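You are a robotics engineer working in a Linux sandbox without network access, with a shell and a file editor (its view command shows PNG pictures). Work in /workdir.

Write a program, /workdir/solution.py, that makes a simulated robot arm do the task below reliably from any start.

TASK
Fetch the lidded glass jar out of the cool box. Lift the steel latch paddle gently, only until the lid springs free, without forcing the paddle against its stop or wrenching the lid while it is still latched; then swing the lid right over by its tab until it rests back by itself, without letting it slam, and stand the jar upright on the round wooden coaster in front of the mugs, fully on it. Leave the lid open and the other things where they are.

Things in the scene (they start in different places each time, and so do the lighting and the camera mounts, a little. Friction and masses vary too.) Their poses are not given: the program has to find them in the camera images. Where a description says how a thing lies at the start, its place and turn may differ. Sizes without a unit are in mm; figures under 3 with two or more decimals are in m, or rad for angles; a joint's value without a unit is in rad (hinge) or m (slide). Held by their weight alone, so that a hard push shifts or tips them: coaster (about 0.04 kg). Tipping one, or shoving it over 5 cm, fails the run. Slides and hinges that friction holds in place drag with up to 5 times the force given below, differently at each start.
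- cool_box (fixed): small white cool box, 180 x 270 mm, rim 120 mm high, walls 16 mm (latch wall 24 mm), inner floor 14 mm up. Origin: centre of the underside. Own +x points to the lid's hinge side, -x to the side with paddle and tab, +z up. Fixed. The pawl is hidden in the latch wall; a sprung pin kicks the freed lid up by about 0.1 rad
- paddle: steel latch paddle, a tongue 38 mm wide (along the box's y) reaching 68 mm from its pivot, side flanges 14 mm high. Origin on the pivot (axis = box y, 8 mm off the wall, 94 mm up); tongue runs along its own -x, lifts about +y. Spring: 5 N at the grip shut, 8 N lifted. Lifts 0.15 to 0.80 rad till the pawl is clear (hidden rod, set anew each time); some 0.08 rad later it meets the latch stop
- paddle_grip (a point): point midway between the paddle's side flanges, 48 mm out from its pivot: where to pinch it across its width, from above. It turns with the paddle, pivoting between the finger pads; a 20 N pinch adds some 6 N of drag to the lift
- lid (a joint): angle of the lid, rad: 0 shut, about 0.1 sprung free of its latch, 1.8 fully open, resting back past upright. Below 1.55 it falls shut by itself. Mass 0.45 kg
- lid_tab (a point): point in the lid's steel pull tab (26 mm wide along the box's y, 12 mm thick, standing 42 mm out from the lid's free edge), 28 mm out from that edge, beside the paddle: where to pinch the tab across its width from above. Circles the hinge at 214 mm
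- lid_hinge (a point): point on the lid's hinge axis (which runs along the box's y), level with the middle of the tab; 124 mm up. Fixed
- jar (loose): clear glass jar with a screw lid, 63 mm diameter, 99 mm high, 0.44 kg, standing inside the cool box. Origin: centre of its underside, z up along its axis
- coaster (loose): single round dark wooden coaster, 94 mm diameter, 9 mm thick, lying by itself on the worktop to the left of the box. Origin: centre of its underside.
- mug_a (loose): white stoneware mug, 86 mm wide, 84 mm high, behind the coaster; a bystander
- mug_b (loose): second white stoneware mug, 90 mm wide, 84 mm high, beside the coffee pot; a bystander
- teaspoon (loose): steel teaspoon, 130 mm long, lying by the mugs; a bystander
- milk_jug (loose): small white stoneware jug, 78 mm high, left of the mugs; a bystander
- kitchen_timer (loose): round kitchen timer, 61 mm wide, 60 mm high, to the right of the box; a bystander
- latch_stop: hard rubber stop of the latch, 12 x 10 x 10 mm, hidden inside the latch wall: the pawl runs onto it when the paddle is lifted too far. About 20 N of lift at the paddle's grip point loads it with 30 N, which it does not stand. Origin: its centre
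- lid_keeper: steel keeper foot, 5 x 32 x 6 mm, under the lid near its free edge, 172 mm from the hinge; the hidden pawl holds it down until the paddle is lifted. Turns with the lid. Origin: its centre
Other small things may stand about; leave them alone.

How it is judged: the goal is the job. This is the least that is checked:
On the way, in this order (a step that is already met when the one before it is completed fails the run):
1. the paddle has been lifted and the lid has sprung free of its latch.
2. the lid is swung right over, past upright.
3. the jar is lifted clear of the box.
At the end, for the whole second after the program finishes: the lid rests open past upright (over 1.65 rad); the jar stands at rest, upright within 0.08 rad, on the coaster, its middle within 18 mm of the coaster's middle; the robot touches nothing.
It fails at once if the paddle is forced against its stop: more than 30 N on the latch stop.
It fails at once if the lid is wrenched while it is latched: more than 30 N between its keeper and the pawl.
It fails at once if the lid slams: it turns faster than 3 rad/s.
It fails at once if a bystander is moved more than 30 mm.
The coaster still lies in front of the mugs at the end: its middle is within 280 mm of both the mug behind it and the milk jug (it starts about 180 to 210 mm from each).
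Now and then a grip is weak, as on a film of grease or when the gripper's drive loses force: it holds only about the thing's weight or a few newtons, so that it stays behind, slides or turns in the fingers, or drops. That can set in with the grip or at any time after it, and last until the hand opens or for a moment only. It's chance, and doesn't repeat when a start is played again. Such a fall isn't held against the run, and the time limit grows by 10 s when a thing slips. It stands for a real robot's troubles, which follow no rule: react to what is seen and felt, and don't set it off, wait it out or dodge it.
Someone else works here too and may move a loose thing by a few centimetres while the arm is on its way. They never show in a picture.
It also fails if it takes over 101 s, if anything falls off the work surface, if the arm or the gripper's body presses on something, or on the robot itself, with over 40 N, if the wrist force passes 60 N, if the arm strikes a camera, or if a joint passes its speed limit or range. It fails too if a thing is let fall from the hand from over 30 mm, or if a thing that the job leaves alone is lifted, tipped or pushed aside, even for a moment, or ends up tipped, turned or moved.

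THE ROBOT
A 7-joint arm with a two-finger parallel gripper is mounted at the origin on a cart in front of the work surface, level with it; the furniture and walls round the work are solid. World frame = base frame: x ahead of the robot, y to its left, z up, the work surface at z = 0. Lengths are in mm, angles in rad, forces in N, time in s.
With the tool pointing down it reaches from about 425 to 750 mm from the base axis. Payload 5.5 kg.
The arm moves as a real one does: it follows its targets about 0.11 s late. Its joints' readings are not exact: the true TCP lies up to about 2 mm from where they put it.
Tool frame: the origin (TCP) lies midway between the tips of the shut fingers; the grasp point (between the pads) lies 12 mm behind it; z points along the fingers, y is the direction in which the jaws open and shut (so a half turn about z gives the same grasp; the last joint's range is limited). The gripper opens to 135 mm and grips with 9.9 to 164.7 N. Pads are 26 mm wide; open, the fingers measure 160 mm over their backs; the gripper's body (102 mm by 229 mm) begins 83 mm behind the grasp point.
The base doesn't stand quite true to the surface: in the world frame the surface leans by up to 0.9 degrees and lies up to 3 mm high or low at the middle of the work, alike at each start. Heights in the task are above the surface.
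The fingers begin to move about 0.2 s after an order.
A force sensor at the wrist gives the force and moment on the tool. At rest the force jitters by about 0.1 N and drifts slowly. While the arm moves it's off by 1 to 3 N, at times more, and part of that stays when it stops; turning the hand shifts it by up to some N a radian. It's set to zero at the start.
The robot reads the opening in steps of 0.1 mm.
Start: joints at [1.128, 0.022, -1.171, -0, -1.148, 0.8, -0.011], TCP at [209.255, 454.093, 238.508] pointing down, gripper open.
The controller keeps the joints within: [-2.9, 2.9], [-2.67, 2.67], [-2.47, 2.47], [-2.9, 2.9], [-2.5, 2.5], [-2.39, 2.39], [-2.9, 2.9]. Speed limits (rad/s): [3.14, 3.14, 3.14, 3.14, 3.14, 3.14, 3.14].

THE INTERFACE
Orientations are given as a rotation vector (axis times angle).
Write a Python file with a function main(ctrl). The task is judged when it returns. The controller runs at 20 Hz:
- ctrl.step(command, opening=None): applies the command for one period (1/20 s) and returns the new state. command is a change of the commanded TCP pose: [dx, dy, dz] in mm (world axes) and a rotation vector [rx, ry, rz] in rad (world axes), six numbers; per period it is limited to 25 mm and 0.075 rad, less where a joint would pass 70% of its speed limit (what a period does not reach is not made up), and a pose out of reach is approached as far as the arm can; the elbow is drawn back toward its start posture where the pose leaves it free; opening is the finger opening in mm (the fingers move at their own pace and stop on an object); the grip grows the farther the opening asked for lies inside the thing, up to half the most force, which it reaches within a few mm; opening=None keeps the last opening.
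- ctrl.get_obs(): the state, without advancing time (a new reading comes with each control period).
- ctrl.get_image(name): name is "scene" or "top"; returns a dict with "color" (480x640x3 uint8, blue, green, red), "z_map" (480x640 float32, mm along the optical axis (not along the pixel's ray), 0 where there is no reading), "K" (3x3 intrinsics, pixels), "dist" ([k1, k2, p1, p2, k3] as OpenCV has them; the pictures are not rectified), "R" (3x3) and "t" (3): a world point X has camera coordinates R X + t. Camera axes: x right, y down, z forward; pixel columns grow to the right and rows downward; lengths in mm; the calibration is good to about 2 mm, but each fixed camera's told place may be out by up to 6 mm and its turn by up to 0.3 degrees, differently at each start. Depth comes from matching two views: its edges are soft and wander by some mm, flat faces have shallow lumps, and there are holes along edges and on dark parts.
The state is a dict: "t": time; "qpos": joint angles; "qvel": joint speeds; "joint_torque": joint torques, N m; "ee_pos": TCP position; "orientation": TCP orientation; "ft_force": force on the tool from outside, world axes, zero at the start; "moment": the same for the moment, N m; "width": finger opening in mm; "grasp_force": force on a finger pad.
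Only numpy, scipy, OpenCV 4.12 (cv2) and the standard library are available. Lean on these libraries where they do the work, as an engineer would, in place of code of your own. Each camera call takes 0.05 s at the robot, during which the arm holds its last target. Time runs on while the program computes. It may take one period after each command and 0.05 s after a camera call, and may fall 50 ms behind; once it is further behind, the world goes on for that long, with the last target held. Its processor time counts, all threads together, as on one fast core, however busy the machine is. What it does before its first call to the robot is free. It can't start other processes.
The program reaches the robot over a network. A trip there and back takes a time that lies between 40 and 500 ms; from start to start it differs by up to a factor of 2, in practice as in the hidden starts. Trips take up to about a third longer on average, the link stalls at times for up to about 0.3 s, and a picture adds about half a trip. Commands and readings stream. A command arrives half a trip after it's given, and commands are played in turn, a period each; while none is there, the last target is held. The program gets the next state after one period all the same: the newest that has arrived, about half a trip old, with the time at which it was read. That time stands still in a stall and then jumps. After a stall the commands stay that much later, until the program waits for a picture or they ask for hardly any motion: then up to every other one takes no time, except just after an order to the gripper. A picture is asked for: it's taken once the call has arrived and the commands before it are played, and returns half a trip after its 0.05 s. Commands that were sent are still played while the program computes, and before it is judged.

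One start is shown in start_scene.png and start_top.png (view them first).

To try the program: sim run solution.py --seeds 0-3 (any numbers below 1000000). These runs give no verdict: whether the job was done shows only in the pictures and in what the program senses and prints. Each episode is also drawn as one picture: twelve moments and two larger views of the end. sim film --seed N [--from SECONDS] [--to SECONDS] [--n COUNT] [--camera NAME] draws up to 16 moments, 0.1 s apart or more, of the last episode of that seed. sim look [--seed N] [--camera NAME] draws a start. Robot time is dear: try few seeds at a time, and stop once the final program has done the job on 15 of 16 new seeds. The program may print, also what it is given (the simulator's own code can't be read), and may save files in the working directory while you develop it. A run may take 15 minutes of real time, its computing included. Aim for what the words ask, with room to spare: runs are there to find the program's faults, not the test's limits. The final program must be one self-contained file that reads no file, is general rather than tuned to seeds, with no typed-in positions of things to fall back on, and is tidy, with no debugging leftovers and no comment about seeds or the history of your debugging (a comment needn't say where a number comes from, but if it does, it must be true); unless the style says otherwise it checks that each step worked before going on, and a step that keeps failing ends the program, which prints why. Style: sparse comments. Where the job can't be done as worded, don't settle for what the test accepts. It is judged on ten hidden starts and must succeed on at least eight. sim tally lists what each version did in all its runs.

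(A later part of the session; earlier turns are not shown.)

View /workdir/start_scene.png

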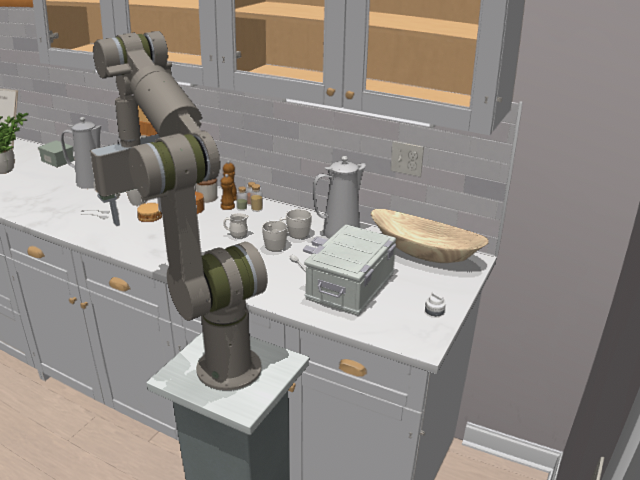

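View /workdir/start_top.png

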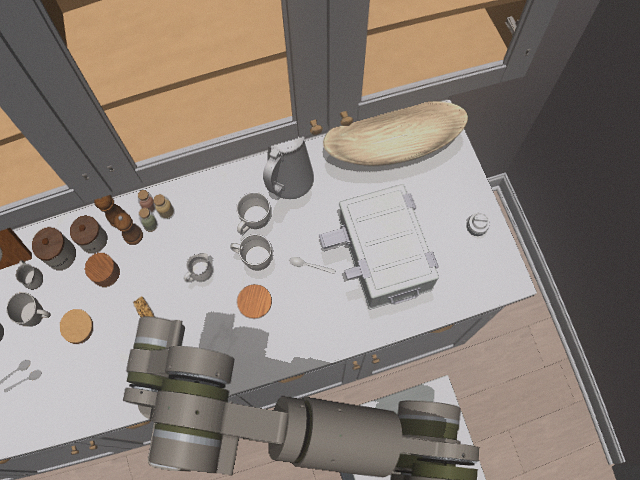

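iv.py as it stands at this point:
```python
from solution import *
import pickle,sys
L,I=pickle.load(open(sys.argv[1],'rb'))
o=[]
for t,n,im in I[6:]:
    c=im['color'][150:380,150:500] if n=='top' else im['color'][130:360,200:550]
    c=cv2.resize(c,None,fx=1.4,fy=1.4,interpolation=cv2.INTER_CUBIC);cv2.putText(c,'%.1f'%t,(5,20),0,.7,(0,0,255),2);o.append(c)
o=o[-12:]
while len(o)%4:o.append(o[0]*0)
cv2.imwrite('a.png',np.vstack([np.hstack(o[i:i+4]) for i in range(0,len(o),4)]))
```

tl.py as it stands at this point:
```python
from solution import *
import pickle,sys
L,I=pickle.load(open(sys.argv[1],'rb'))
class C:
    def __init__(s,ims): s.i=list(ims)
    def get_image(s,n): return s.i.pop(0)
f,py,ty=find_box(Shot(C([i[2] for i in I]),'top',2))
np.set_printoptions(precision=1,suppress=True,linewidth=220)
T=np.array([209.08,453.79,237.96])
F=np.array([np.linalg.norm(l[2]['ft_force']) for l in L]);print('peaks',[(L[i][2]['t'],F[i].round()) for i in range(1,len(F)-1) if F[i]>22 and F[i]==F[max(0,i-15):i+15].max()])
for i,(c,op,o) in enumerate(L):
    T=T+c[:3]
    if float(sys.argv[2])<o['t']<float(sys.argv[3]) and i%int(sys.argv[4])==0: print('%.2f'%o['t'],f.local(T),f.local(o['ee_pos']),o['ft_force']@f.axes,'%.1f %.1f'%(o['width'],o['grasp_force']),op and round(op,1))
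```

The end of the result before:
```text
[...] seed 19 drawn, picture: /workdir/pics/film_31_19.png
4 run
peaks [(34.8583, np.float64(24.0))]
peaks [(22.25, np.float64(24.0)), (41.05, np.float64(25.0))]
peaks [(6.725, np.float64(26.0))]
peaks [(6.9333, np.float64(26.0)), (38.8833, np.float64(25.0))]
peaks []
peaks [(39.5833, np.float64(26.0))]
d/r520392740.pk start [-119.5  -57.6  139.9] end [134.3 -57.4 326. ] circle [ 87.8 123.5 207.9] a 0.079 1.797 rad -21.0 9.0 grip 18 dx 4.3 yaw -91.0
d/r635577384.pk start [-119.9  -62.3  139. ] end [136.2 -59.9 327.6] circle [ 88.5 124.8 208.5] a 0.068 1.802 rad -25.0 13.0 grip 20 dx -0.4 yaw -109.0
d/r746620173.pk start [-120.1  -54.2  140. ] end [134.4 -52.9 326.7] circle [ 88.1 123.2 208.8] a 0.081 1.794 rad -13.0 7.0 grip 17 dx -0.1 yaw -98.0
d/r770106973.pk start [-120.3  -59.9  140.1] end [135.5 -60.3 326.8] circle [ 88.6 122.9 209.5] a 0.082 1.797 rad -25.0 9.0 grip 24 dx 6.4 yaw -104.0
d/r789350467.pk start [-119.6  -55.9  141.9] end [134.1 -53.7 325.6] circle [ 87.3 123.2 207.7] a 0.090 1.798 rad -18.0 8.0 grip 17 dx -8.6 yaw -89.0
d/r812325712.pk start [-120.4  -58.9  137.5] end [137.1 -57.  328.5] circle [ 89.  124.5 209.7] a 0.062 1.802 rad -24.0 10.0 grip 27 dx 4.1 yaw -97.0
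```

```bash
cd /workdir; python3 iv.py d/r635577384.pk; python3 tl.py d/r812325712.pk 55 65 3 | cut -c1-110; python3 tl.py d/r789350467.pk 44.3 46 2
```

View /workdir/a.png

```text
peaks [(39.5833, np.float64(26.0))]
55.02 [23.3  2.2 76.7] [22.6  2.7 76.7] [1.4 0.7 0.2] 62.2 0.2 42.0
55.17 [23.3  2.2 77.5] [22.6  2.7 76.7] [ 1.6 -1.3  2.3] 59.9 82.4 None
55.32 [23.3  2.2 88.6] [22.6  2.7 76.7] [ 1.4 -1.4  2.2] 59.9 82.3 None
55.47 [ 23.3   2.2 109.7] [22.5  1.6 77.5] [ 1.8 -1.1 -6. ] 59.9 82.3 None
55.62 [ 23.3   2.2 136.7] [22.6  1.3 93.6] [ 0.8 -0.3 -5.4] 59.9 82.4 None
55.77 [ 23.3   2.2 165.7] [ 22.7   2.4 120.5] [ 2.4 -0.3 -4.8] 59.9 82.3 None
55.91 [ 23.3   2.2 192.7] [ 22.8   2.8 147.6] [ 1.4 -0.6 -4.3] 59.9 82.4 None
56.06 [ 23.3   2.2 213.7] [ 22.8   2.9 176.3] [ 1.  -0.3 -3.5] 59.9 82.4 None
56.22 [ 23.3   2.2 224.9] [ 22.9   3.2 204.1] [ 0.5 -0.2 -3.9] 59.9 82.4 None
56.37 [ 23.3   2.2 225.7] [ 22.9   3.2 223.2] [ 1.5 -0.3 -3.3] 59.9 82.4 None
56.52 [ 23.3   2.2 225.7] [ 22.9   2.8 228.1] [ 1.6  0.1 -3.8] 59.9 82.4 None
56.90 [ 21.7   2.2 225.7] [ 22.9   2.3 226.3] [ 1.6  0.  -4.1] 59.9 82.3 None
57.05 [  0.5   2.3 225.7] [ 22.2   2.3 226.2] [ 2.4  0.4 -4.5] 59.9 82.4 None
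57.19 [-38.6   2.6 225.7] [ 11.2   2.3 226.2] [ 2.9  0.6 -3.5] 59.9 82.4 None
57.35 [-87.4   2.9 225.7] [-21.3   2.3 226.1] [ 2.6  0.2 -4.9] 59.9 82.3 None
57.50 [-137.2    3.3  225.7] [-64.5  -0.3 225.6] [ 2.3 -1.6 -4.9] 59.9 82.3 None
57.65 [-179.6    3.6  225.7] [-113.7    0.2  225.7] [ 1.1 -1.1 -4.8] 59.9 82.4 None
57.80 [-206.1    3.7  225.7] [-160.3    0.3  225.7] [ 0.4 -0.4 -4.8] 59.9 82.4 None
57.95 [-210.9    3.8  223.3] [-195.4    0.3  225.6] [ 0.1 -1.2 -4.9] 59.9 82.4 None
58.10 [-210.9    3.9  202.3] [-210.5    1.6  225.4] [-0.6  0.4 -3.8] 59.9 82.4 None
58.25 [-210.9    4.1  169.3] [-210.5    1.9  216.8] [ 1.3 -1.5 -2.2] 59.9 82.3 None
58.40 [-210.9    4.3  136.9] [-210.8    2.3  186.2] [ 1.1 -0.2 -4.6] 59.9 82.4 None
58.54 [-210.9    4.4  117.2] [-210.9    2.1  154.4] [ 1.  -0.7 -4.6] 59.9 82.4 None
58.70 [-210.9    4.4  115.7] [-211.3    2.7  127.9] [ 1.7 -0.2 -6. ] 59.9 82.3 None
58.85 [-210.9    4.4  115.7] [-211.8    3.8  118.5] [ 1.1 -0.2 -5.2] 59.9 82.4 None
59.00 [-210.9    4.4  115.7] [-212.     4.1  117.3] [ 1.5 -0.3 -4.6] 59.9 82.3 None
59.38 [-223.     4.4  115.4] [-212.     4.2  116.5] [ 1.6 -0.3 -4.6] 59.9 82.3 None
59.53 [-250.5    4.4  114.8] [-213.5    4.   114.2] [ 4.1 -1.  -4.7] 59.9 82.3 None
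59.68 [-280.1    4.4  114.1] [-235.     6.5  112.8] [ 2.1  0.8 -3.9] 59.9 82.4 None
59.83 [-298.8    4.4  113.7] [-265.7    6.   113.2] [ 1.4 -0.  -4.3] 59.9 82.4 None
59.98 [-300.3    4.4  113.7] [-290.3    5.2  113.3] [-0.5 -0.2 -4.4] 59.9 82.4 None
60.13 [-300.3    4.4  113.7] [-300.7    4.5  113.6] [ 0.4 -0.  -3.9] 59.9 82.3 None
60.28 [-300.3    4.4  113.7] [-301.     4.4  114. ] [ 1.3 -0.2 -3.9] 59.9 82.3 None
60.43 [-300.3    4.4  111.3] [-301.1    4.5  114.1] [ 1.3 -0.2 -4.2] 59.9 82.4 None
60.58 [-300.3    4.4  110.7] [-300.4    4.9  114.2] [ 1.4 -0.2 -4.3] 59.9 82.3 None
60.73 [-300.3    4.4  110.6] [-300.4    4.9  114.2] [ 1.5 -0.7 -3.1] 59.9 82.3 None
60.88 [-300.3    4.4  110.2] [-300.3    4.7  113.4] [ 1.1 -0.2 -4.2] 59.9 82.3 None
61.03 [-300.3    4.4  109.4] [-300.     4.2  112.2] [ 1.5 -0.4 -4.5] 59.9 82.4 None
61.18 [-300.3    4.4  108.1] [-300.1    4.4  111. ] [ 1.  -0.2 -4.2] 59.9 82.4 None
61.33 [-300.3    4.4  106.8] [-300.4    4.9  109.7] [ 1.2 -0.4 -4.2] 59.9 82.3 None
61.48 [-300.3    4.4  105.6] [-300.3    4.7  108.3] [ 1.3 -0.7 -4.8] 59.9 82.3 None
61.63 [-300.3    4.4  103.6] [-300.2    4.4  106.5] [ 0.9 -0.5 -4.7] 59.9 82.4 None
61.78 [-300.3    4.4  102.2] [-300.4    4.8  105. ] [ 1.3 -0.2 -4.4] 59.9 82.3 None
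61.92 [-300.3    4.4  100.5] [-300.4    4.7  103.5] [ 0.9  0.1 -4.2] 59.9 82.3 None
62.08 [-300.3    4.4   99.1] [-300.4    4.7  101.9] [ 1.3  0.3 -4. ] 59.9 82.4 None
62.23 [-300.3    4.4   97.5] [-300.4    4.7  100.4] [ 1.3 -0.3 -4. ] 59.9 82.3 None
62.38 [-300.3    4.4   96. ] [-300.4    4.7   98.8] [ 1.3 -0.  -4. ] 59.9 82.4 None
62.53 [-300.3    4.4   94.5] [-300.4    4.7   97.3] [ 1.1  0.  -3.8] 59.9 82.3 None
62.67 [-300.3    4.4   93. ] [-300.4    4.7   95.9] [ 1.1  0.  -4. ] 59.9 82.3 None
62.83 [-300.3    4.4   91.4] [-300.4    4.7   94.3] [ 1.5  0.  -4.1] 59.9 82.3 None
62.98 [-300.3    4.4   90. ] [-300.4    4.7   92.8] [ 1.1 -0.  -4. ] 59.9 82.3 None
63.13 [-300.3    4.4   88.4] [-300.4    4.6   91.2] [ 1.3 -0.5 -4.2] 59.9 82.4 None
63.27 [-300.3    4.4   86.9] [-300.4    4.6   89.8] [ 1.  -0.1 -4.5] 59.9 82.4 None
63.43 [-300.3    4.4   85.3] [-300.4    4.6   88.2] [ 0.9  0.  -4.7] 59.9 82.4 None
63.58 [-300.3    4.4   83.9] [-300.5    4.7   86.8] [ 2.  -1.1  0. ] 59.9 84.8 None
63.73 [-300.3    4.4   86.2] [-300.6    4.8   86.1] [ 3.  -3.7 10. ] 59.9 91.3 None
63.88 [-300.3    4.4   86.2] [-300.6    4.9   85.9] [ 3.4 -4.5 12.6] 59.9 93.2 None
64.03 [-300.3    4.4   86.2] [-300.6    4.9   85.9] [ 3.4 -4.5 12.7] 59.9 93.2 95
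64.18 [-300.3    4.4   86.2] [-300.6    4.9   85.9] [ 3.5 -4.5 12.9] 59.9 93.2 95
64.33 [-300.3    4.4   86.2] [-300.6    4.8   85.9] [ 2.9 -7.  15.2] 60.7 10.3 95
64.48 [-300.3    4.4   86.2] [-300.6    4.9   85.9] [ 2.3 -5.7 16.1] 84.9 8.3 95
64.63 [-300.3    4.4   87.6] [-300.6    4.9   85.9] [ 2.4 -6.1 16.4] 94.5 8.5 None
64.78 [-300.3    4.4  104.8] [-300.6    4.9   85.9] [ 2.3 -5.8 16.5] 94.9 8.5 None
64.93 [-300.3    4.4  132.2] [-301.7    6.8   89.5] [ 0.9  0.4 -1.3] 94.9 0.0 None
peaks []
44.34 [ -0.3 -36.1  73.9] [ -1.  -35.   73.9] [-0.3  1.5 -0.4] 61.5 8.0 42.0
44.44 [ -0.3 -36.1  73.9] [ -0.6 -35.1  73.9] [-0.6  1.5 -2.5] 60.3 82.2 42.0
44.54 [ -0.3 -36.1  77.1] [ -0.2 -35.1  74. ] [-0.4  2.   0.2] 60.4 13.6 None
44.62 [ -0.3 -36.1  85.8] [ -0.2 -35.2  74. ] [-0.6  3.2  0.2] 60.6 9.7 None
44.62 [ -0.3 -36.1  99. ] [ -0.2 -35.2  74. ] [-0.6  3.2  0.2] 60.6 9.7 None
44.62 [ -0.3 -36.1 115.4] [ -0.2 -35.2  74. ] [-0.6  3.2  0.2] 60.6 9.7 None
44.94 [ -0.3 -36.1 133.9] [ -0.3 -36.6  78.6] [-0.2  1.8 -0.9] 60.4 9.6 None
45.04 [ -0.3 -36.1 153.2] [ -0.3 -36.5  82. ] [-0.5  1.6 -2.7] 60.3 9.6 None
45.14 [ -0.3 -36.1 172.3] [ -0.2 -36.4  93.6] [-1.4  0.9 -2. ] 56.7 9.4 None
45.24 [ -0.3 -36.1 172.3] [  0.  -36.1 109.2] [-0.4  1.6 -0.9] 56.7 9.6 None
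45.34 [ -0.3 -36.1 172.3] [  0.3 -35.7 127.1] [-0.2  1.6 -0.9] 45.8 0.0 None
45.44 [ -0.3 -36.1 172.3] [  0.5 -35.4 146.3] [-0.8  1.7  0.5] 42.5 0.0 None
45.54 [ -0.3 -36.1 172.3] [  0.6 -35.4 165.2] [-0.4  0.8  3.7] 42.1 0.0 None
45.64 [ -0.3 -36.1 172.3] [  0.7 -35.3 172.8] [-0.5  2.   0.5] 42.1 0.0 None
45.74 [ -0.3 -36.1 171. ] [  0.7 -35.7 173.3] [-0.9  1.7 -0.1] 42.1 0.0 None
45.85 [ -0.3 -36.1 171. ] [  0.6 -36.  173.3] [-0.6  1.9 -0. ] 42.1 0.0 95
45.94 [ -0.3 -36.1 171. ] [  0.4 -36.  173.2] [-0.7  1.9 -0.1] 42.1 0.0 95
```

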